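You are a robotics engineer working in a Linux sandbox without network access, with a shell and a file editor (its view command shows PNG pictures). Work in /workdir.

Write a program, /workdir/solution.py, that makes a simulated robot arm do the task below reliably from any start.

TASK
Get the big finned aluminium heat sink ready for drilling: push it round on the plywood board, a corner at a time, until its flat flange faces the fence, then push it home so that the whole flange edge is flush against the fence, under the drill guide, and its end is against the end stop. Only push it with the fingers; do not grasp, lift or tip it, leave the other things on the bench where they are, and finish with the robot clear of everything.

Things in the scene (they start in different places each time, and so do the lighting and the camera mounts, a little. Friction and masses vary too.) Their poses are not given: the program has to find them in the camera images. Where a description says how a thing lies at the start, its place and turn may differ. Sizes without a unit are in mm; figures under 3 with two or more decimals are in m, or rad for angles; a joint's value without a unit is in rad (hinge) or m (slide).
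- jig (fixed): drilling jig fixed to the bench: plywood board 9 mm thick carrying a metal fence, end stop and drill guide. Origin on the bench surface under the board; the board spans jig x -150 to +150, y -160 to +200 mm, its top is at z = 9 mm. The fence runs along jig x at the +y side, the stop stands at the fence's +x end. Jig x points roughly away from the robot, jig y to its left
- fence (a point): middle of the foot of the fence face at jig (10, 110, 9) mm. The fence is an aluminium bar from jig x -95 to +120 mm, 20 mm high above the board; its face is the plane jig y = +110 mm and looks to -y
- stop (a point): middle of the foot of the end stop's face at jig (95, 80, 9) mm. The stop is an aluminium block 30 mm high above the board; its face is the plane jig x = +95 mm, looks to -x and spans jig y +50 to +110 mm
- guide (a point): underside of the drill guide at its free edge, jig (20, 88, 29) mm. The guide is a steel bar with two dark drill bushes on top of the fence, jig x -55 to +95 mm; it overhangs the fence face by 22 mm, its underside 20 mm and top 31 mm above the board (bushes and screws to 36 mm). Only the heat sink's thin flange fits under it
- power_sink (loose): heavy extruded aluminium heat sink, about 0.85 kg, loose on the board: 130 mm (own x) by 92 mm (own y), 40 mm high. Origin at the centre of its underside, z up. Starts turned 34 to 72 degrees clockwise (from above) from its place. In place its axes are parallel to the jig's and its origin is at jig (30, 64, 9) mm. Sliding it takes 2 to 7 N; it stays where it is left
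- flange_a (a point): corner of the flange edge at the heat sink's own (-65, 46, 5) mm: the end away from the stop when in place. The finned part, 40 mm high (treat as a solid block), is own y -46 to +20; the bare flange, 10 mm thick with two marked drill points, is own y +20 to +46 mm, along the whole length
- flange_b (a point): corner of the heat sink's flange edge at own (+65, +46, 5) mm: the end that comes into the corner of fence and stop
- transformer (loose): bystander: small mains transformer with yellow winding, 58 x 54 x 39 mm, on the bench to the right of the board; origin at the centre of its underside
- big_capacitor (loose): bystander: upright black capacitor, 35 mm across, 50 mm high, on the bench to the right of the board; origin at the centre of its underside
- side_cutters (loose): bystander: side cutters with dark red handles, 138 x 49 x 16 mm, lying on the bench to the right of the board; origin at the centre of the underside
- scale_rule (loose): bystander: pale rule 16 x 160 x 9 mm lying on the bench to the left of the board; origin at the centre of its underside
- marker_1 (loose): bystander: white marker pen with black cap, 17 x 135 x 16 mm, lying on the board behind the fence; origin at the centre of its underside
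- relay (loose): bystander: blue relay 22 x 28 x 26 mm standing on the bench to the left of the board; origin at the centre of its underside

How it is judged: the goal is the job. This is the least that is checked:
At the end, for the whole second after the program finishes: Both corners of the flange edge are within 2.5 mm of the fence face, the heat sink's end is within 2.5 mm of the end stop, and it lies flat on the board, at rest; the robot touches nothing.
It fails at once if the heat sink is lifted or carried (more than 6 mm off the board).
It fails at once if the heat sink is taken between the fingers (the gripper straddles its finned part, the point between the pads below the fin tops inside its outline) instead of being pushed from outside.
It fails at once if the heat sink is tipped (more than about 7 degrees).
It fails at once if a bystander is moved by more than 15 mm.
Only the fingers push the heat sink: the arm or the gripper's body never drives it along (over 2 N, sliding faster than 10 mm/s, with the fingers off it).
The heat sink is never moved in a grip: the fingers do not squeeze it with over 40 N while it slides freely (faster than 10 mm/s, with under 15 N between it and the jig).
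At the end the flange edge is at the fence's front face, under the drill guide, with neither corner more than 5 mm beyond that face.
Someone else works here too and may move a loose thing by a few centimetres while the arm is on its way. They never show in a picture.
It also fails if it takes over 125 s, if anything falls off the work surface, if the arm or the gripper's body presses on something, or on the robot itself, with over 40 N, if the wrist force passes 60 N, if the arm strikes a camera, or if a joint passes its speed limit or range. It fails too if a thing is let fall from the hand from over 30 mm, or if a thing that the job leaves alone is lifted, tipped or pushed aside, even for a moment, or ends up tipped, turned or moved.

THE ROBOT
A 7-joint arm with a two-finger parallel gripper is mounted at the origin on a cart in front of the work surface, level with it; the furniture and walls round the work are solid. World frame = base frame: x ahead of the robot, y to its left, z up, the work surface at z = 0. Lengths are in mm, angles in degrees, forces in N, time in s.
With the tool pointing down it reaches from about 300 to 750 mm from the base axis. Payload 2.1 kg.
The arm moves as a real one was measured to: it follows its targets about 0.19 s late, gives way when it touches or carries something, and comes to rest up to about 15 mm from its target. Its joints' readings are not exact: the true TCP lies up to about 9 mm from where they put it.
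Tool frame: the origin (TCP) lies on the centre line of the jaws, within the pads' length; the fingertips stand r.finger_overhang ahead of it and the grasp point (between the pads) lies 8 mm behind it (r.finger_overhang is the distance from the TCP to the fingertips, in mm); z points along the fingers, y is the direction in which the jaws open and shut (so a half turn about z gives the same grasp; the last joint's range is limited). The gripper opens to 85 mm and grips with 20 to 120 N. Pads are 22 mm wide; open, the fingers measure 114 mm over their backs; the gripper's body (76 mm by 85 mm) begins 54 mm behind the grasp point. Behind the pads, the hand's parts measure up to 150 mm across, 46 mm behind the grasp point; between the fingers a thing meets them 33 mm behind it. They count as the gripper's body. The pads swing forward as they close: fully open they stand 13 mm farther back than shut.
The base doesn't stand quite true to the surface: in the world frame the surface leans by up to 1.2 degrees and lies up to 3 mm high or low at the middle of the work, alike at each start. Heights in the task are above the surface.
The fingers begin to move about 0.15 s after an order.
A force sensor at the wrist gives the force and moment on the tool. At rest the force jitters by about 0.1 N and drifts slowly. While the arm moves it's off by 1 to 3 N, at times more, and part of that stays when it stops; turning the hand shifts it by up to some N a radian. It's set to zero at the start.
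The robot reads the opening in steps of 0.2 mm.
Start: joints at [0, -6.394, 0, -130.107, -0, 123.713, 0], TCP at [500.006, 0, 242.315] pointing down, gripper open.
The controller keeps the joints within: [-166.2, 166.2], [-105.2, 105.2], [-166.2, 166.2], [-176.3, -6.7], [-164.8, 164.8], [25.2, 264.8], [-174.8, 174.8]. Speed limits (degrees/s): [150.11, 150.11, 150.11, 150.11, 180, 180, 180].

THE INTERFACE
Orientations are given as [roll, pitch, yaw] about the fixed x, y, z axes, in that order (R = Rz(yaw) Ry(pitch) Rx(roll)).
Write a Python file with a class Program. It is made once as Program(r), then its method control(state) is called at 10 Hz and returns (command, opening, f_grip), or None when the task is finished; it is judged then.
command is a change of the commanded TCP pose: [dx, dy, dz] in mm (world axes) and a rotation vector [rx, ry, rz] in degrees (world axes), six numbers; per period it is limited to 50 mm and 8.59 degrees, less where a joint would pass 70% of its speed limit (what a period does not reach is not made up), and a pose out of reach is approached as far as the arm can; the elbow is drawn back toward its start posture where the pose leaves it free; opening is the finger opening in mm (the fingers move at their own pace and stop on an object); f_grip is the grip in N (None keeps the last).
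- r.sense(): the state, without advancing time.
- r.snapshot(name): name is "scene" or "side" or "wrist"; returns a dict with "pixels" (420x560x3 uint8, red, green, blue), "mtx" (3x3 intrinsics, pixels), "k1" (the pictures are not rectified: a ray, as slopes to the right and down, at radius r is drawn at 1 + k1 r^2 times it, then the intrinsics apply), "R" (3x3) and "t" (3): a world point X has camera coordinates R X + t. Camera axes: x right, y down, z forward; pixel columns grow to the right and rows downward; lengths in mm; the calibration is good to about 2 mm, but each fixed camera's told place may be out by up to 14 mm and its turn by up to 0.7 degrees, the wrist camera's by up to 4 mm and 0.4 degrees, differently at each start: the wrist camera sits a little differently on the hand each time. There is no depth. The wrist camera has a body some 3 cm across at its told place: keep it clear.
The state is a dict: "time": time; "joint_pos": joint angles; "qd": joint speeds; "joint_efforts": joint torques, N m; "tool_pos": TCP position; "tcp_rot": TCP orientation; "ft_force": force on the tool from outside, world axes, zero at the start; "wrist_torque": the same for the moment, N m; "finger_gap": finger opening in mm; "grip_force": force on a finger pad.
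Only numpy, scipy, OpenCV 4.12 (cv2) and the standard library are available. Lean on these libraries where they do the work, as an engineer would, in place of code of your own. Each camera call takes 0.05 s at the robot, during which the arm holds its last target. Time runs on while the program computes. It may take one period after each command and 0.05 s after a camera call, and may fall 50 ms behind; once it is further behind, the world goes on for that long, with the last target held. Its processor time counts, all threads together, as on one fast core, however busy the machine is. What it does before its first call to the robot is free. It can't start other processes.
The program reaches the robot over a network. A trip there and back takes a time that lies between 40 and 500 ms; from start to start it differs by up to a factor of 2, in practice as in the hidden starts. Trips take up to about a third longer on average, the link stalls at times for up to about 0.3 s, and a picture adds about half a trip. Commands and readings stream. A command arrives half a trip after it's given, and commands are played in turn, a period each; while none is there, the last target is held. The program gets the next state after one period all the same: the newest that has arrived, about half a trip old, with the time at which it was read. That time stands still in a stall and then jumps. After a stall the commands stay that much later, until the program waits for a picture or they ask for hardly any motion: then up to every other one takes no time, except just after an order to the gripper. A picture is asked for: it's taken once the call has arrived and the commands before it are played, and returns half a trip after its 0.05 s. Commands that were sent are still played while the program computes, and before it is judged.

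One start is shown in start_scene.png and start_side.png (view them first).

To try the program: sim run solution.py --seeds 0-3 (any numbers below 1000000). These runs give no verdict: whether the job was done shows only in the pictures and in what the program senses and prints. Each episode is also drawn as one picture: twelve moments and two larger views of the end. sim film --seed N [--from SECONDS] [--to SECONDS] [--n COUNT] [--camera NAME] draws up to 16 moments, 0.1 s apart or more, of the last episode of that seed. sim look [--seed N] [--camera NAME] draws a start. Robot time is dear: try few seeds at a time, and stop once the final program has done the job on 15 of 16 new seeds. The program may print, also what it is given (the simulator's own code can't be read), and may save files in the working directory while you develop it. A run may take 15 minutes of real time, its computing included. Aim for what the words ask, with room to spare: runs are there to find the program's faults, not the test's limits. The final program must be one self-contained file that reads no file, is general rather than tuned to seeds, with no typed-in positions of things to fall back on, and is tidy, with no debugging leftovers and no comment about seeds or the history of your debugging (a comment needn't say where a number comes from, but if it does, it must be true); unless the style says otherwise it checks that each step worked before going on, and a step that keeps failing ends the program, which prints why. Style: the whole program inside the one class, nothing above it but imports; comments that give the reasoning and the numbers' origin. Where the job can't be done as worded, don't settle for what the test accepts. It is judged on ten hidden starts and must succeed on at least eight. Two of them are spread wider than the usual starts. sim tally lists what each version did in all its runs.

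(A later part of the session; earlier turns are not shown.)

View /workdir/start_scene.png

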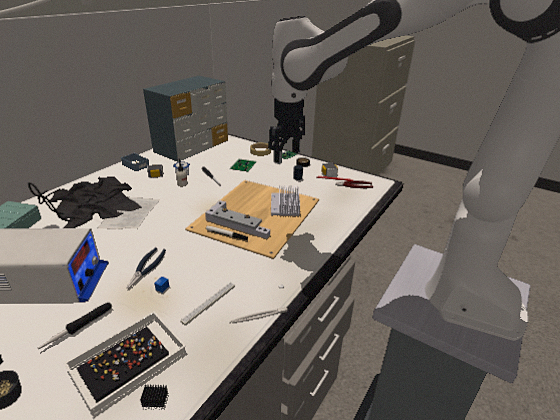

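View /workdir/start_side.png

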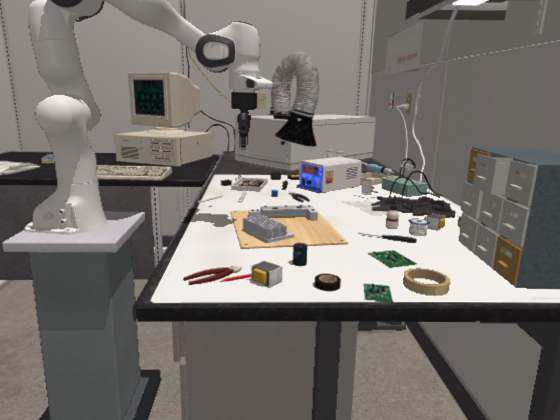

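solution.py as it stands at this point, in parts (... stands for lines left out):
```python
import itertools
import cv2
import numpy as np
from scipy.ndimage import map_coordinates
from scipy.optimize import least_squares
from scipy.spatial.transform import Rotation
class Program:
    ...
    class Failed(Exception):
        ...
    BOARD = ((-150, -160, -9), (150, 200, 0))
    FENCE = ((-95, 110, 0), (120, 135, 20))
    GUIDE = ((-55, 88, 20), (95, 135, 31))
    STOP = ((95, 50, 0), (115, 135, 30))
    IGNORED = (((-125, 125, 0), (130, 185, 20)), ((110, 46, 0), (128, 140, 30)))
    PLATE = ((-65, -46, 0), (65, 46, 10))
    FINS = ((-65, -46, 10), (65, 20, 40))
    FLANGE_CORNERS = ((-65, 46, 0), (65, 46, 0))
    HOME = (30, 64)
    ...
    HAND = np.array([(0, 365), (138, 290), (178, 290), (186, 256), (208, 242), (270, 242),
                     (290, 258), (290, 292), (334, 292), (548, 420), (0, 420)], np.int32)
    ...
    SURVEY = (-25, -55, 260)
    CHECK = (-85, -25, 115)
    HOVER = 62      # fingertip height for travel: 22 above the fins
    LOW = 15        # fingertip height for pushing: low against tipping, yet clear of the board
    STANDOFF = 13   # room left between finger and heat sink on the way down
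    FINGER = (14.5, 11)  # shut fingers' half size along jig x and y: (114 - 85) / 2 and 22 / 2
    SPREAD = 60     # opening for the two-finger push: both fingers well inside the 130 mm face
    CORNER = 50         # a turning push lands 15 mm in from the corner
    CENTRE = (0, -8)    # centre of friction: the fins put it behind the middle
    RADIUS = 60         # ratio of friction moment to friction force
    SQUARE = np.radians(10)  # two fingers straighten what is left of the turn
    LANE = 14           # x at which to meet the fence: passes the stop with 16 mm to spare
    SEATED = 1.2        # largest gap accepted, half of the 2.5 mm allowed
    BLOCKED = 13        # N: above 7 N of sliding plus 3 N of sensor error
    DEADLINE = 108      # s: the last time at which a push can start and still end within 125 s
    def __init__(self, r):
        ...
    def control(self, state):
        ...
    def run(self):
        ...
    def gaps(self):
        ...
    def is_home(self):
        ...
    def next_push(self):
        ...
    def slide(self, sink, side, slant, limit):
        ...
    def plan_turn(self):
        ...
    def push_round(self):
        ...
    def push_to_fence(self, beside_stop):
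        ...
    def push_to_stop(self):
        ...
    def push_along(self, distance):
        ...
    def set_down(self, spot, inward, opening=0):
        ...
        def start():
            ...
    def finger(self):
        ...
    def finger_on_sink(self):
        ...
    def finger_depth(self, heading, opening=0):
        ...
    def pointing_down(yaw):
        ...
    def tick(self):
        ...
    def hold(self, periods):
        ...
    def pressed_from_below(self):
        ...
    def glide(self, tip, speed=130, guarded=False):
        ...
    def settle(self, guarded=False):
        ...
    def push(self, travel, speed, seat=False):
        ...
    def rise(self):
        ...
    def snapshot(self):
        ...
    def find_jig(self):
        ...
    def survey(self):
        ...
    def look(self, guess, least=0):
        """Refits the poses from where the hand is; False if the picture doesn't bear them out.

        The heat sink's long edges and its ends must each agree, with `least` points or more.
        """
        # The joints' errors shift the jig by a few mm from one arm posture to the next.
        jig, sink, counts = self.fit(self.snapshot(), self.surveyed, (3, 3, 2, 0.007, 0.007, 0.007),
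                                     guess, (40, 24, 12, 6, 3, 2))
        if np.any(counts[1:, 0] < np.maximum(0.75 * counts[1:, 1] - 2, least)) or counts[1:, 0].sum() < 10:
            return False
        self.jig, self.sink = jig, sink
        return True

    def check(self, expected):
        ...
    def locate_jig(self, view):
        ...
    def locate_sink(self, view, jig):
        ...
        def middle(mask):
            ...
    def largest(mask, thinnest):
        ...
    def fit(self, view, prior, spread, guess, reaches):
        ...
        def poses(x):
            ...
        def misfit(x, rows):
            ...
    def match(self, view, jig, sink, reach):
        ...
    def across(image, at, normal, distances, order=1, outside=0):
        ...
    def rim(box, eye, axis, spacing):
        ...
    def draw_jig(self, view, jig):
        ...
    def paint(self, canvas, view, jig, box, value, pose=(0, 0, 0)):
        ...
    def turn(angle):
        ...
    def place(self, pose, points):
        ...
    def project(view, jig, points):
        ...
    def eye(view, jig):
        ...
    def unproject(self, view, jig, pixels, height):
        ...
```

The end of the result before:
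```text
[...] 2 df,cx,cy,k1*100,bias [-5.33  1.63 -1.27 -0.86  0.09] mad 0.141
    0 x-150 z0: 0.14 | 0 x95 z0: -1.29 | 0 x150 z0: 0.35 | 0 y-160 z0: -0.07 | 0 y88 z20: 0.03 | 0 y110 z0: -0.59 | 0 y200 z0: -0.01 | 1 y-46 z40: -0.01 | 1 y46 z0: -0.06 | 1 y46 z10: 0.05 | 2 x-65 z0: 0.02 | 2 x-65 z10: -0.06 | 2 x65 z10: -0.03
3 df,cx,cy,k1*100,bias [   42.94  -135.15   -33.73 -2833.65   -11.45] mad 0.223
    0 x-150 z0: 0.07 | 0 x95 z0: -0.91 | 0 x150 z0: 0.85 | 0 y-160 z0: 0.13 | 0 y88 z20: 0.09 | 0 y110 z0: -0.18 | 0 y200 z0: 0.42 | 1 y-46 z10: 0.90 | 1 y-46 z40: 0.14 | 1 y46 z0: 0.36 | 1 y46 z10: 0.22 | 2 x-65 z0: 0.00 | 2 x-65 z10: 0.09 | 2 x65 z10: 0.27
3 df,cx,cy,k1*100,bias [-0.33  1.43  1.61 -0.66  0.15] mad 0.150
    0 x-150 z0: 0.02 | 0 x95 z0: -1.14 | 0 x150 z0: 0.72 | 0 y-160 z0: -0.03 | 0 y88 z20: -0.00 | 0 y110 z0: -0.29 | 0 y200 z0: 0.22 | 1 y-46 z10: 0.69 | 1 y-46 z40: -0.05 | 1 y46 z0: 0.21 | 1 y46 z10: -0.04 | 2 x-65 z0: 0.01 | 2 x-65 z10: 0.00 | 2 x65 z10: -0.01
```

```bash
cd /workdir; python3 - <<'E'
s=open('solution.py').read()
def rep(a,b):
    global s
    assert s.count(a)==1,a
    s=s.replace(a,b)
rep('''        jig, sink, counts = self.fit(self.snapshot(), self.surveyed, (3, 3, 2, 0.007, 0.007, 0.007),
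                                     guess, (40, 24, 12, 6, 3, 2))
''','''        prior = self.surveyed[0], np.r_[self.jig[1][:2], self.surveyed[1][2]]
        jig, sink, counts = self.fit(self.snapshot(), prior, (3, 3, 2, 0.007, 0.007, 0.007),
                                     guess, (40, 24, 12, 6, 3, 2))
''')
open('solution.py','w').write(s)
E
cat > dev/views.txt <<'E'
def _run(s):
    s.find_jig(); yield from s.survey()
    while min(s.gaps())>3 or max(s.gaps())>4: yield from s.next_push()
    yield from s.push_to_fence(True)
    for q in ((-85,10,115),(-70,15,80),(-85,35,150),(-85,55,200),(-60,-5,70)):
        yield from s.glide(q); yield from s.settle(); s.look(s.sink)
Program.run=_run
E
cat solution.py dev/wrap.txt dev/views.txt > dev/views.py; sim run dev/views.py --seeds 1-4
```

```text
seed 1: ran (81.1 s, 0.99 s of it while the program computed)
  peaks (forces smoothed over 0.04 s; joint_speed as a share of its limit): {'wrist_N': 19.24, 'joint_speed': 0.32}
  printed:
       1.5 survey
       4.8   fit [-54.6 -62.  -56.2] guess [-55.  -61.8 -56. ] [113 137  79  79  18  18] jig [598.3 -82.9   6.8] tip [-16.1 -55.3 260.8] own [15.9 35.7]
       4.8 push_round
       8.8   fit [-54.9 -61.1 -56.3] guess [-54.6 -62.  -56.2] [35 35 66 68  6  6] jig [595.6 -77.3   6.3] tip [ -89.7 -150.5   64.4] own [ 55.1 -78.5]
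      11.8   push [10.9  7.3  0. ]  F [-0.1  0.1 -0. ] tip [ -92.4 -144.7   17.1]
      13.2   push [47.9 12.9  0. ]  F [ 0.8  0.4 -1.6] tip [ -51.7 -134.1   16.1]
      14.8   fit [-44.1 -55.1 -33.9] guess [-34.8 -49.4 -32.6] [17 17 43 45  8  8] jig [596.5 -76.3   7. ] tip [ -36.1 -129.7   13.9] own [ 48.2 -57.4]
      16.3   push [39.4 30.2  0. ]  F [ 0.6  1.2 -1.1] tip [ -10.9 -108.4   14.3]
      17.8   fit [-33.1 -37.2  -6.1] guess [-30.  -36.6 -10.2] [12 12 51 51  8  8] jig [595.2 -75.8   7.6] tip [  5.  -98.1  12. ] own [ 44.4 -56.4]
      18.4   push [ 3.6 15.6  0. ]  F [ 0.7  1.5 -0.5] tip [  5.  -97.9  12.1]
      19.8   fit [-33.2 -29.2   2.2] guess [-35.3 -27.3   0.6] [13 13 57 57 24 25] jig [595.1 -75.8   7.9] tip [ 11.6 -83.8  12. ] own [ 42.8 -56.2]
      21.4 push_to_fence False
      23.9   fit [-35.  -27.4   2.1] guess [-33.2 -29.2   2.2] [39 39 88 89 14 14] jig [596.8 -77.9   7.3] tip [-30.9 -96.2  64. ] own [  1.5 -68.9]
      33.1   push [ 31.7 105.6   0. ] blocked F [ 2.4 13.3  0.6] tip [2.3 9.3 7.5]
      38.0   fit [-7.8 62.6  0.3] guess [-7.6 64.   0. ] [44 54 42 42 30 30] jig [598.1 -77.    8.2] tip [-89.7 -24.3 113.9] own [-82.4 -86.5]
      38.0 push_to_stop
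      40.8   fit [-5.8 61.8  0.2] guess [-7.8 62.6  0.3] [26 26 26 26 30 30] jig [598.6 -76.4   7.3] tip [-107.    60.4   68.1] own [-101.2   -1. ]
      47.5   push [48.4  3.9  0. ] blocked F [13.5  3.1 -7.9] tip [-47.   58.8  16.2]
      52.0   fit [30.2 62.7  0.3] guess [30. 64.  0.] [45 55 42 42 20 25] jig [598.  -77.2   7.6] tip [-83.9 -19.8 110.3] own [-114.6  -81.9]
      52.0 push_to_fence True
      55.9   fit [29.8 63.1  0.3] guess [30.2 62.7  0.3] [27 38 46 46  1  1] jig [597.9 -78.8   7.9] tip [29.3 -4.5 62.4] own [ -0.9 -67.5]
      62.4   push [ 2.1 13.8  0. ] blocked F [ 5.2 12.8 -5.7] tip [34.8  9.7 10.5]
      67.5   fit [30.3 62.6  0.2] guess [30. 64.  0.] [48 58 42 42 22 25] jig [597.9 -77.4   7.4] tip [-78.1 -22.9 110.4] own [-108.6  -85.2]
      69.4   fit [30.4 62.8  0.2] guess [30.3 62.6  0.2] [54 54 42 42 20 23] jig [598.7 -77.4   8.2] tip [-87.2  13.8 114.3] own [-117.7  -48.6]
      72.1   fit [30.4 62.7  0.1] guess [30.4 62.8  0.2] [48 49 42 42 23 23] jig [598.5 -76.8   8.2] tip [-72.1  15.8  82.1] own [-102.6  -46.6]
      74.7   fit [30.3 62.9  0.1] guess [30.4 62.7  0.1] [61 61 42 42 21 22] jig [599.5 -78.3   8.4] tip [-82.2  35.6 146.3] own [-112.5  -27.1]
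      76.7   fit [30.2 63.   0.2] guess [30.3 62.9  0.1] [100 102  42  42  22  22] jig [600.3 -79.8   8.4] tip [-88.7  55.2 200.8] own [-118.9   -7.5]
      79.5   fit [30.2 62.8  0.1] guess [30.2 63.   0.2] [49 49 42 42 24 24] jig [598.  -76.9   8. ] tip [-58.5  -7.4  75.6] own [-88.8 -70. ]
    tag 1263 lag 8 lowest tip 6.5
seed 2: ran (69.64 s, 0.97 s of it while the program computed)
  peaks (forces smoothed over 0.04 s; joint_speed as a share of its limit): {'wrist_N': 18.91, 'joint_speed': 0.35}
  printed:
       0.9 survey
       3.9   fit [-33.  -56.  -52.8] guess [-33.2 -55.8 -50. ] [138 140  76  76  28  28] jig [538.  -13.1   6.1] tip [-22.9 -45.9 258.7] own [-1.9 14.2]
       3.9 push_round
       7.3   fit [-33.8 -56.1 -52.8] guess [-33.  -56.  -52.8] [36 36 66 66  6  6] jig [534.9  -8.5   6.8] tip [ -63.  -147.5   63.3] own [ 55.1 -78.6]
      10.0   push [10.8  8.2  0. ]  F [ 0.1 -0.1 -0.2] tip [ -65.8 -142.    17.7]
      11.5   push [47.1 15.8  0. ]  F [ 0.6  1.1 -0.9] tip [ -21.6 -125.9   14.9]
      12.7   fit [-20.6 -47.2 -27.9] guess [-14.4 -43.2 -29.1] [14 14 41 42  8  8] jig [533.2  -8.1   6.6] tip [  -5.7 -120.    14.3] own [ 47.3 -57.3]
      14.2   push [36.  34.1  0. ]  F [0.9 0.7 0.1] tip [ 21.3 -93.5  14.7]
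      15.3   fit [-12.4 -30.   -0.7] guess [ -8.5 -27.4  -4.3] [17 18 59 59  8  8] jig [533.2  -8.2   6.8] tip [ 30.8 -85.4  13.8] own [ 43.9 -54.8]
      16.8 push_to_fence False
      19.2   fit [-13.9 -28.7  -0.7] guess [-12.4 -30.   -0.7] [44 45 89 89 14 14] jig [535.1  -9.5   6.6] tip [-15.4 -96.5  64.4] own [ -0.6 -67.9]
      28.1   push [ 31.9 106.5   0. ] blocked F [ 3.9 13.1 -2.2] tip [20.1 10.8  9.7]
      32.7   fit [15.7 62.4  0.3] guess [13.9 64.   0. ] [53 53 42 42 25 25] jig [536.2  -8.3   6.6] tip [-81.7 -23.1 111.8] own [-97.8 -85. ]
      32.7 push_to_stop
      35.2   fit [16.2 62.5  0.2] guess [15.7 62.4  0.3] [37 37 25 25 21 21] jig [536.6  -8.1   6.7] tip [-79.9  59.2  64.6] own [-96.2  -2.9]
      40.5   push [26.3  2.1  0. ] blocked F [13.   1.5 -7.5] tip [-50.8  59.3  15.7]
      44.9   fit [30.2 62.5  0.4] guess [30. 64.  0.] [53 53 42 42 25 25] jig [536.4  -8.2   6.7] tip [-85.6 -22.2 113. ] own [-116.4  -83.8]
      44.9 push_to_fence True
      48.4   fit [29.8 62.8  0.2] guess [30.2 62.5  0.4] [38 38 46 46  1  1] jig [535.8  -9.6   6.4] tip [29.6 -6.8 63. ] own [ -0.4 -69.6]
      54.0   push [ 2.  13.4  0. ] blocked F [ 4.7 12.6 -4.5] tip [32.6 10.5 10.5]
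      58.0   fit [30.3 62.5  0.3] guess [30. 64.  0.] [58 58 42 42 25 25] jig [536.2  -8.3   6.6] tip [-77.6 -20.9 111. ] own [-108.3  -82.9]
      59.9   fit [30.3 62.7  0.3] guess [30.3 62.5  0.3] [56 56 42 42 23 23] jig [536.9  -8.4   7.1] tip [-85.3  12.1 113.9] own [-115.9  -50.1]
      61.9   fit [30.5 62.4  0.2] guess [30.3 62.7  0.3] [49 50 42 42 23 24] jig [536.4  -7.9   7. ] tip [-73.3  15.6  84.5] own [-104.   -46.5]
      64.0   fit [30.3 63.1  0.2] guess [30.5 62.4  0.2] [62 62 42 42 22 22] jig [537.8  -9.6   7.3] tip [-84.   36.4 146.6] own [-114.4  -26.3]
      65.6   fit [30.1 62.8  0.3] guess [30.3 63.1  0.2] [101 102  42  42  22  22] jig [538.9 -10.5   7.4] tip [-88.   54.6 199.8] own [-118.1   -7.7]
      68.1   fit [30.  62.7  0.2] guess [30.1 62.8  0.3] [49 49 42 42 24 24] jig [536.   -8.2   7. ] tip [-58.2  -5.9  75.7] own [-88.5 -68.3]
    tag 1269 lag 6 lowest tip 7.8
seed 3: ran (77.18 s, 0.9 s of it while the program computed)
  peaks (forces smoothed over 0.04 s; joint_speed as a share of its limit): {'wrist_N': 19.01, 'joint_speed': 0.37}
  printed:
       1.2 survey
       4.7   fit [-50.2 -52.1 -64.3] guess [-50.5 -51.6 -62. ] [138 139  79  80  22  22] jig [562.9   5.3   7.7] tip [-25.2 -50.1 259.1] own [ 9.  23.4]
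       4.7 push_round
       8.4   fit [-50.7 -52.8 -64.1] guess [-50.2 -52.1 -64.3] [32 33 69 69  5  5] jig [560.7  11.7   9. ] tip [ -97.2 -137.1   62.9] own [ 55.5 -78.7]
      11.4   push [12.4  6.   0. ]  F [ 0.2 -0.1 -0.1] tip [ -98.7 -131.3   17.5]
      12.9   push [49.2  6.3  0. ]  F [ 0.9  0.7 -1.3] tip [ -53.6 -125.1   16.1]
      14.3   fit [-36.5 -44.8 -37.6] guess [-29.1 -43.9 -40.4] [15 17 47 49  7  7] jig [561.4  12.    9. ] tip [ -37.6 -120.3   14.3] own [ 45.2 -60.5]
      15.9   push [41.3 27.6  0. ]  F [ 1.   1.3 -0.6] tip [ -9.2 -99.5  14.7]
      17.2   fit [-23.7 -26.8  -9.8] guess [-21.2 -27.3 -13.9] [12 12 43 43 12 12] jig [560.   12.    9.2] tip [  5.3 -91.5  13.3] own [ 39.6 -58.8]
      17.9   push [ 9.4 19.9  0. ]  F [0.6 1.3 0.4] tip [  9.2 -86.1  13.5]
      19.4   fit [-22.5 -16.4   1.8] guess [-23.2 -14.9   0.2] [16 16 60 60  8  8] jig [559.8  12.1   9.5] tip [ 16.4 -73.1  13.4] own [ 37.  -57.8]
      20.9 push_to_fence False
      23.6   fit [-24.  -14.9   1.9] guess [-22.5 -16.4   1.8] [39 42 89 89 14 14] jig [561.4  10.1   8.9] tip [-21.4 -84.8  63.5] own [  0.3 -69.9]
      32.1   push [28.1 93.7  0. ] blocked F [ 2.3 13.2 -3.7] tip [ 8.9  7.4 10.4]
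      36.6   fit [ 3.6 62.9  0.2] guess [-0.3 64.   0. ] [48 49 42 42 30 31] jig [562.4  10.7   9. ] tip [-81.6 -23.3 109.8] own [-85.4 -86. ]
      36.6 push_to_stop
      39.3   fit [ 5.  61.5  0.2] guess [ 3.6 62.9  0.2] [31 32 24 24 30 30] jig [562.3  11.1   7.6] tip [-89.7  59.9  64.5] own [-94.7  -1.3]
      45.3   push [39.9  3.2  0. ] blocked F [13.1  3.3 -7.8] tip [-49.8  58.2  16.1]
      49.7   fit [30.3 62.9  0.1] guess [30. 64.  0.] [54 54 42 42 24 24] jig [562.3  11.    8.9] tip [-84.6 -21.6 108.5] own [-115.   -84.3]
      49.7 push_to_fence True
      53.3   fit [29.7 63.1  0.1] guess [30.3 62.9  0.1] [28 37 46 46  1  1] jig [561.9   9.2   8.8] tip [27.8 -5.4 62.5] own [ -2.1 -68.5]
      59.2   push [ 2.  13.7  0. ] blocked F [ 5.9 12.6 -5.7] tip [32.6  7.8 10.5]
      63.8   fit [30.1 62.9  0.2] guess [29.8 64.   0. ] [57 57 42 42 24 24] jig [562.3  10.7   8.9] tip [-77.6 -22.8 110.1] own [-107.9  -85.3]
      65.6   fit [30.3 63.   0. ] guess [30.1 62.9  0.2] [58 58 42 42 23 23] jig [562.9  10.6   9.3] tip [-83.2  11.5 113.2] own [-113.5  -51.5]
      68.0   fit [30.2 62.9 -0. ] guess [30.3 63.   0. ] [48 48 42 42 23 23] jig [562.8  10.9   9.3] tip [-74.6  15.9  83.8] own [-104.8  -47.1]
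      70.5   fit [30.2 63.1 -0. ] guess [30.2 62.9 -0. ] [62 62 42 42 22 22] jig [563.6   9.6   9.4] tip [-83.   36.9 147.2] own [-113.2  -26.3]
      72.6   fit [30.1 63.2  0. ] guess [30.2 63.1 -0. ] [101 102  42  42  21  22] jig [564.5   8.2   9.4] tip [-88.4  55.4 200.4] own [-118.5   -7.8]
      75.7   fit [29.8 63.1  0.1] guess [30.1 63.2  0. ] [47 47 42 42 24 24] jig [562.3  11.    9.3] tip [-59.3  -8.8  73.9] own [-89.3 -71.6]
    tag 1270 lag 8 lowest tip 6.2
seed 4: stopped at 125.01 s: out of time (125.01 s, 3.53 s of it while the program computed)
  peaks (forces smoothed over 0.04 s; joint_speed as a share of its limit): {'wrist_N': 16.22, 'joint_speed': 0.29}
  printed:
       1.1 survey
       4.3   fit [-48.3 -49.  -71.5] guess [-48.4 -47.3 -74. ] [112 140  83  83  16  21] jig [ 507.7 -104.5    2.2] tip [-22.7 -52.  262.4] own [11.  23.3]
       4.3 push_round
       7.8   fit [-48.7 -48.6 -71.5] guess [-48.3 -49.  -71.5] [30 32 64 75  3  5] jig [505.6 -98.3   3. ] tip [-104.9 -126.5   66.1] own [ 55.9 -78. ]
      10.6   push [12.9  4.3  0. ]  F [0.4 0.3 0. ] tip [-105.5 -119.9   19.3]
      12.2   push [49.6 -0.1  0. ]  F [ 1.2  0.6 -1. ] tip [ -57.7 -118.2   15.2]
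      13.4   fit [-28.9 -45.4 -44.4] guess [-26.2 -42.6 -47.8] [15 17 44 53  0  7] jig [506.1 -97.1   3.4] tip [ -43.7 -117.7   13.5] own [ 40. -62.]
      13.4 survey
      17.8   fit [-31.2 -41.6 -44.4] guess [-31.8 -40.6 -44. ] [113 140  72  82  17  17] jig [ 507.7 -104.1    2.3] tip [-29.1 -49.8 254.7] own [ 7.3 -4.4]
      17.8 push_round
      21.3   fit [-31.7 -41.  -44.7] guess [-31.2 -41.6 -44.4] [36 38 60 60  6  6] jig [505.7 -99.6   2.6] tip [ -51.6 -136.9   61.8] own [ 53.3 -82.1]
      24.2   push [9.3 9.4 0. ]  F [-0.  -0.1  0.1] tip [ -49.2 -131.8   16.6]
      25.7   push [44.4 22.3  0. ]  F [ 0.7  0.4 -0. ] tip [ -11.  -106.8   15.4]
      26.9   fit [-19.1 -30.6 -19.6] guess [-14.4 -25.5 -21. ] [13 13 37 38  8  8] jig [505.1 -98.4   3.4] tip [   4.  -101.9   12.7] own [ 45.8 -59.4]
      28.1   push [27.  31.9  0. ]  F [0.2 0.3 0.7] tip [ 20.5 -80.2  13.3]
      29.4   fit [-14.3 -12.9   3.8] guess [-10.8 -12.8   0.2] [18 18 58 58 30 30] jig [505.3 -98.3   4.2] tip [ 31.  -68.5  13.3] own [ 41.5 -58.5]
      30.9 push_to_fence False
      33.3   fit [-15.6 -11.3   3.9] guess [-14.3 -12.9   3.8] [41 44 89 89 14 14] jig [ 506.4 -100.     3.3] tip [-10.4 -81.5  64.8] own [  0.5 -70.4]
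      41.4   push [27.2 90.6  0. ] blocked F [ 1.6 13.2  3.8] tip [19.2  7.2  7.5]
      46.2   fit [ 6.9 62.7  0.2] guess [ 7. 64.  0.] [40 47 19 42 30 30] jig [507.7 -98.7   3.2] tip [-89.4 -23.  116.9] own [-96.6 -85.4]
      46.2 survey
      50.8   fit [ 6.8 64.7  0.1] guess [ 6.8 63.1  4. ] [71 78 32 42  0  0] jig [ 506.5 -106.     0.1] tip [ -24.6 -125.1  261.7] own [ -31.7 -189.7]
      53.0   fit [ 6.4 64.6 -0.2] guess [ 4.9 65.1 -2. ] [83 99 70 70 27 27] jig [ 507.1 -105.7    0.8] tip [-73.1 -87.8 287.7] own [ -79.  -152.6]
      53.0 push_to_stop
      57.1   fit [ 8.6 61.1  0.4] guess [ 6.4 64.6 -0.2] [30 34  4 28 30 30] jig [508.  -98.3   0.5] tip [-89.7  54.2  64.8] own [-98.3  -6.2]
      57.1 survey
      60.4   fit [  74.6 -135.3    0.2] guess [  74.6 -133.8    4. ] [ 88 128  10  42   0   9] jig [ 520.  -174.8    2.6] tip [-22.8  15.3 258.3] own [-96.8 151. ]
      62.4   fit [ 6.8 64.7  0.1] guess [ 6.8 63.4  4. ] [74 79 28 42  0  0] jig [ 506.4 -106.1    0.1] tip [ -24.4 -126.2  261.4] own [ -31.6 -190.8]
      64.7   fit [ 6.3 64.5 -0.1] guess [ 4.6 65.2 -2. ] [84 99 74 74 27 27] jig [ 507.1 -105.7    0.9] tip [-73.2 -87.7 288. ] own [ -79.3 -152.4]
      64.7 push_to_stop
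      68.7   fit [ 8.6 61.2  0.4] guess [ 6.3 64.5 -0.1] [30 34  5 29 30 30] jig [508.  -98.2   0.5] tip [-89.8  53.4  64.8] own [-98.5  -7.1]
      68.7 survey
      72.0   fit [  74.6 -135.2    0.1] guess [  74.6 -133.4    4. ] [ 86 128  13  42   0   9] jig [ 519.9 -175.     2.5] tip [-22.9  14.2 258.8] own [-97.3 149.5]
      74.0   fit [ 6.9 64.6  0.2] guess [ 6.9 63.2  4. ] [73 73 26 42  0  0] jig [ 506.3 -106.1    0.1] tip [ -23.7 -127.   261.6] own [ -31.3 -191.5]
      76.3   fit [ 6.3 64.5 -0.1] guess [ 4.7 65.1 -2. ] [83 99 73 73 27 27] jig [ 507.1 -105.7    0.9] tip [-73.7 -88.4 286.3] own [ -79.7 -153.1]
      76.3 push_to_stop
      80.2   fit [ 8.6 61.   0.4] guess [ 6.3 64.5 -0.1] [31 35  3 27 30 30] jig [508.1 -98.2   0.5] tip [-89.6  55.   63.8] own [-98.2  -5.3]
      80.2 survey
      83.6   fit [  74.1 -134.8    1. ] guess [  74.1 -133.6    4. ] [ 86 129  10  42   0   8] jig [ 520.  -174.9    2.5] tip [-23.3  15.1 257.6] own [-94.9 151.5]
      85.5   fit [ 6.5 64.6  0.2] guess [ 6.5 63.3  4. ] [72 72 24 42  0  0] jig [ 506.4 -106.1    0.2] tip [ -24.4 -127.2  261.4] own [ -31.5 -191.7]
      87.7   fit [ 6.2 64.5  0.1] guess [ 4.7 65.1 -2. ] [84 98 73 73 26 27] jig [ 507.1 -105.7    0.9] tip [-73.5 -88.6 287.3] own [ -79.9 -153.1]
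      87.7 push_to_stop
      91.7   fit [ 8.6 61.1  0.4] guess [ 6.2 64.5  0.1] [30 34  4 28 30 30] jig [508.  -98.3   0.4] tip [-89.5  53.7  65. ] own [-98.1  -6.7]
      91.7 survey
      95.0   fit [  75.1 -135.3   -0. ] guess [  75.1 -133.4    4. ] [ 88 126  10  42   0   8] jig [ 519.9 -174.9    2.6] tip [-22.2  15.  258.4] own [-97.3 150.3]
      96.9   fit [ 7.2 64.7  0.2] guess [ 7.2 63.   4. ] [73 77 30 42  0  0] jig [ 506.3 -106.1    0.2] tip [ -23.8 -126.6  261.6] own [ -31.7 -191.2]
      99.4   fit [ 6.2 64.5  0. ] guess [ 4.5 65.1 -2. ] [82 99 75 75 26 27] jig [ 507.2 -105.6    1. ] tip [-75.3 -87.4 288.1] own [ -81.5 -151.8]
      99.4 push_to_stop
     103.4   fit [ 8.5 61.1  0.4] guess [ 6.2 64.5  0. ] [30 33  5 29 30 30] jig [508.  -98.2   0.4] tip [-90.2  53.4  65.2] own [-98.8  -7.1]
     103.4 survey
     106.7   fit [  74.8 -135.3    0.2] guess [  74.8 -133.4    4. ] [ 87 127  11  42   0   9] jig [ 520.  -175.     2.5] tip [-22.   14.1 259.1] own [-96.4 149.6]
     108.5   fit [ 7.  64.7  0.1] guess [ 7. 63.  4.] [73 78 26 42  0  0] jig [ 506.2 -106.1    0.1] tip [ -23.7 -127.   261.5] own [ -30.9 -191.6]
     111.0   fit [ 6.4 64.6 -0.1] guess [ 4.6 65.1 -2. ] [84 99 74 74 27 27] jig [ 507.1 -105.8    0.9] tip [-74.2 -87.4 287.8] own [ -80.3 -152.2]
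     111.0 push_to_stop
     115.0   fit [ 8.6 61.   0.3] guess [ 6.4 64.6 -0.1] [31 34  3 28 30 30] jig [508.1 -98.2   0.5] tip [-90.3  54.9  64.5] own [-98.9  -5.7]
     115.0 survey
     118.4   fit [  75.  -135.3    0.2] guess [  75.  -133.7    4. ] [ 86 126  10  42   0   9] jig [ 520.  -174.9    2.5] tip [-22.9  14.8 258.3] own [-97.3 150.5]
     120.3   fit [ 6.6 64.7  0.1] guess [ 6.6 63.2  4. ] [71 72 28 42  0  0] jig [ 506.4 -106.1    0.2] tip [ -24.6 -127.2  261.5] own [ -31.5 -191.9]
     122.7   fit [ 6.3 64.6 -0.1] guess [ 4.7 65.4 -2. ] [84 99 75 75 26 27] jig [ 507.1 -105.8    0.9] tip [-73.4 -88.  288.2] own [ -79.6 -152.6]
     122.7 push_to_stop
seed 1 drawn, picture: /workdir/pics/film_11_1.png
seed 2 drawn, picture: /workdir/pics/film_11_2.png
seed 3 drawn, picture: /workdir/pics/film_11_3.png
seed 4 drawn, picture: /workdir/pics/film_11_4.png
4 run
```

```bash
cd /workdir; ls -t data | head -5; python3 dev/res.py 1269:61.9 1269:65.6 1263:72.1 1270:75.7; cat > dev/s4.txt <<'E'
def _run(s):
    s.find_jig(); yield from s.survey()
    while s.state['time']<40: yield from s.next_push()
    for q in ((-85,10,115),(-70,15,80),(-90,55,62)):
        yield from s.glide(q); yield from s.settle(); s.look(s.sink)
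Program.run=_run
E
cat solution.py dev/wrap.txt dev/s4.txt > dev/views.py; sim run dev/views.py --seeds 4 | tail -12
```

View /workdir/pics/res.png

```text
r_1263.pkl
r_1270.pkl
r_1269.pkl
r_1155.pkl
r_1157.pkl
1269:61.9 eye [-53.72  86.46 229.54] [30.49 62.43  0.  ]
    0 x -150.0 z 0.0 19 0.12
    0 x 150.0 z 0.0 9 -0.11
    0 y 110.0 z 0.0 10 -0.12
    0 y 88.0 z 20.0 4 1.09
    0 x -55.0 z 31.0 5 0.15
    2 x -65.0 z 0.0 23 -0.01
    1 y -46.0 z 40.0 42 0.07
1269:65.6 eye [-68.98 127.01 343.08] [30.11 62.79  0.  ]
    0 y 200.0 z 0.0 30 -0.08
    0 x -150.0 z 0.0 21 0.09
    0 x 150.0 z 0.0 26 -0.05
    0 y 110.0 z 20.0 10 0.24
    0 x -95.0 z 20.0 4 0.37
    0 y 88.0 z 31.0 4 0.27
    0 x -55.0 z 20.0 5 0.39
    2 x -65.0 z 0.0 22 0.00
    1 y -46.0 z 40.0 42 0.06
1263:72.1 eye [-54.27  86.58 227.47] [30.39 62.67  0.  ]
    0 x -150.0 z 0.0 19 0.04
    0 x 150.0 z 0.0 8 -0.09
    0 y 110.0 z 0.0 10 -0.18
    0 y 88.0 z 20.0 4 0.84
    0 x -55.0 z 31.0 4 -0.07
    2 x -65.0 z 0.0 23 -0.01
    1 y -46.0 z 40.0 42 -0.01
1270:75.7 eye [-40.22  64.76 217.24] [29.81 63.07  0.  ]
    0 x -150.0 z 0.0 18 0.06
    0 x 150.0 z 0.0 10 -0.09
    0 y 110.0 z 0.0 9 -0.28
    0 y 88.0 z 20.0 5 0.30
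    0 x -55.0 z 31.0 4 0.36
    2 x -65.0 z 0.0 24 0.04
    1 y -46.0 z 40.0 42 -0.00
      33.3   fit [-15.6 -11.3   3.9] guess [-14.3 -12.9   3.8] [41 44 89 89 14 14] jig [ 506.5 -100.1    3.3] tip [-10.5 -81.4  64.6] own [  0.4 -70.3]
      41.4   push [27.2 90.5  0. ] blocked F [ 1.5 13.3  3.8] tip [19.2  7.3  7.5]
      46.2   fit [ 7.  62.7  0.2] guess [ 7. 64.  0.] [40 46 18 42 30 30] jig [507.7 -98.7   3.2] tip [-89.4 -23.1 116.9] own [-96.7 -85.5]
      46.2 survey
      50.7   fit [ 7.  64.6  0.1] guess [ 7.  63.1  4. ] [74 79 32 42  0  0] jig [ 506.4 -106.     0.1] tip [ -23.9 -125.6  261.5] own [ -31.2 -190.1]
      53.0   fit [ 6.5 64.5 -0. ] guess [ 5. 65. -2.] [83 99 84 84 26 27] jig [ 507.1 -105.7    0.9] tip [-74.  -87.1 288.1] own [ -80.4 -151.7]
      56.0   fit [ 6.8 63.   0.1] guess [ 6.5 64.5 -0. ] [47 52 29 47 30 31] jig [508.8 -98.5   3.8] tip [-90.5   3.7 115. ] own [-97.4 -59.2]
      58.1   fit [ 6.3 63.   0. ] guess [ 6.5 64.5 -0. ] [41 43 31 47 18 19] jig [508.8 -98.1   4. ] tip [-73.1   7.7  80.3] own [-79.5 -55.3]
      59.8   fit [ 8.6 61.3  0.5] guess [ 6.5 64.5 -0. ] [28 31 12 31 30 31] jig [507.7 -98.3   0.5] tip [-86.8  45.1  60.2] own [-95.6 -15.4]
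    tag 1361 lag 7 lowest tip 11.6
seed 4 drawn, picture: /workdir/pics/film_12_4.png
1 run
```

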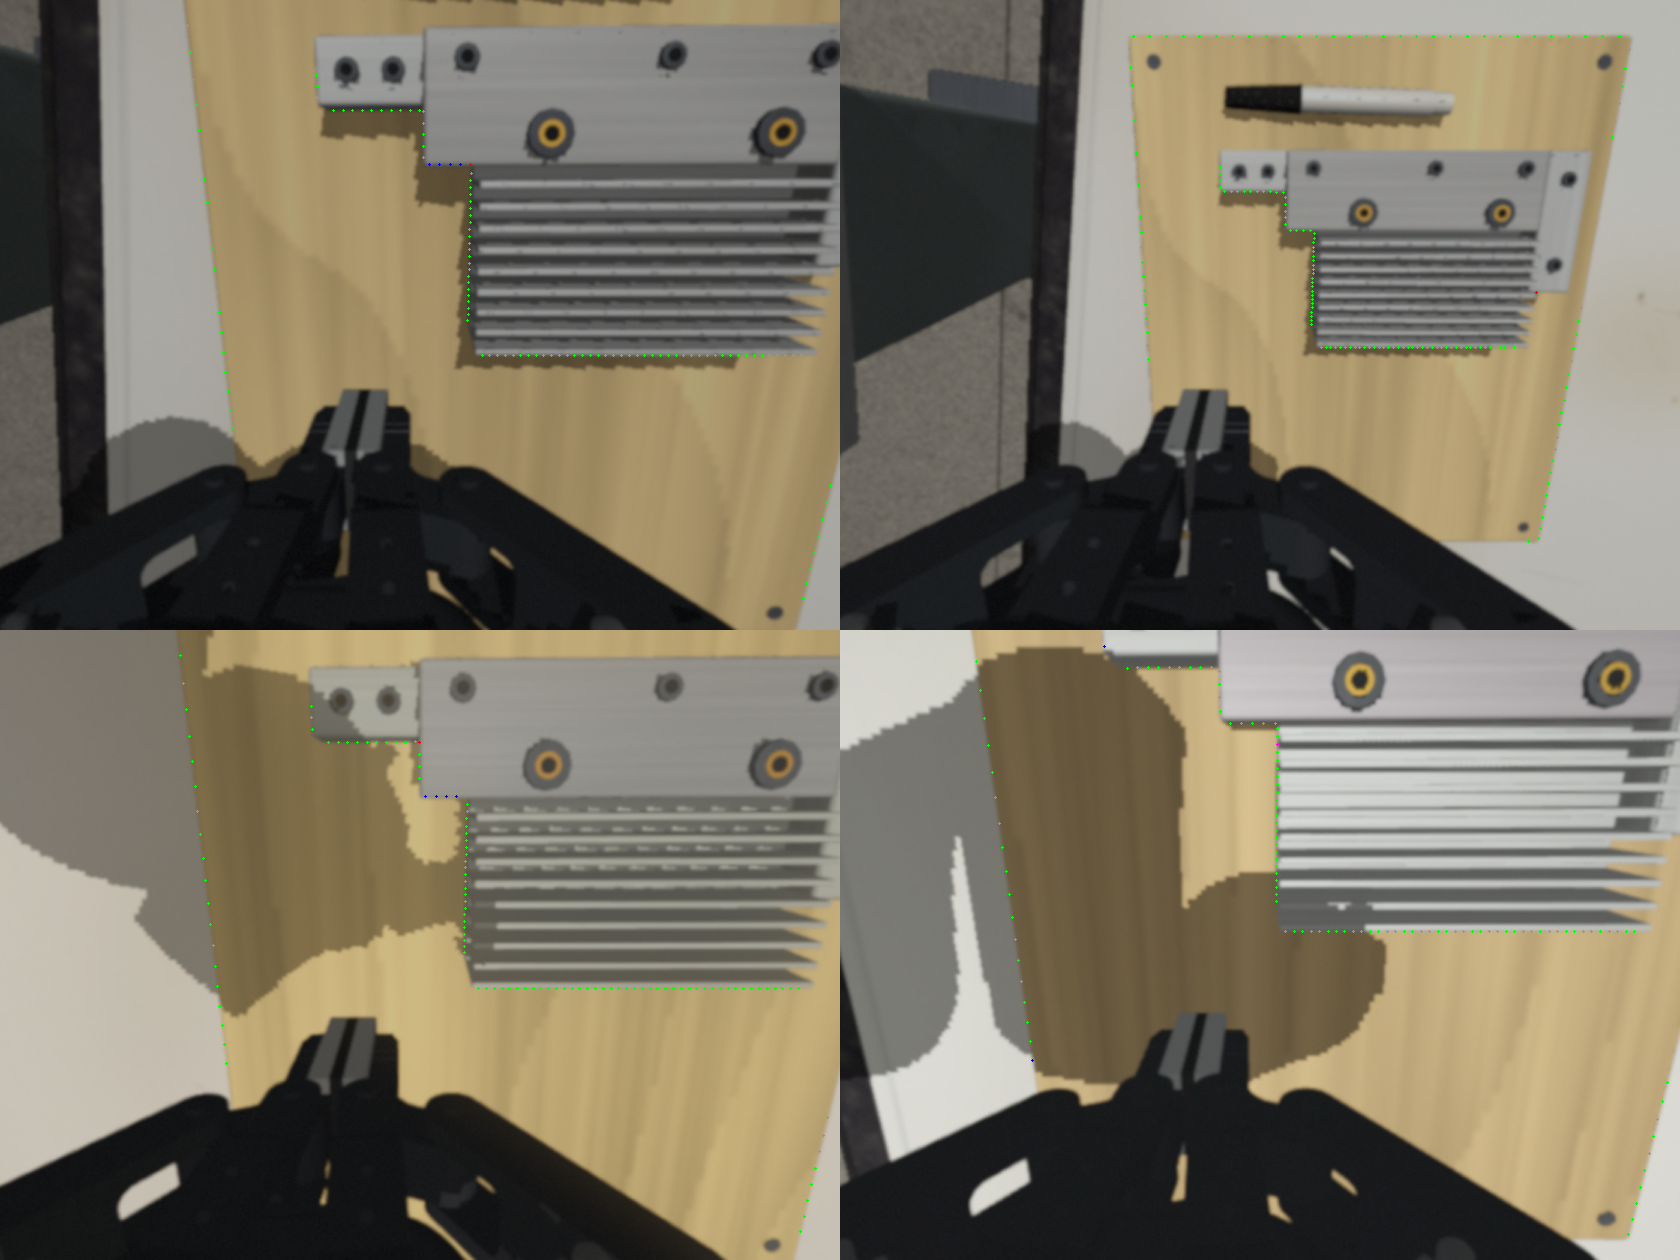

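```bash
cd /workdir; python3 dev/res.py 1361:13.4 1361:46.2 1361:50.7 1361:59.8 >/dev/null
```

View /workdir/pics/res.png

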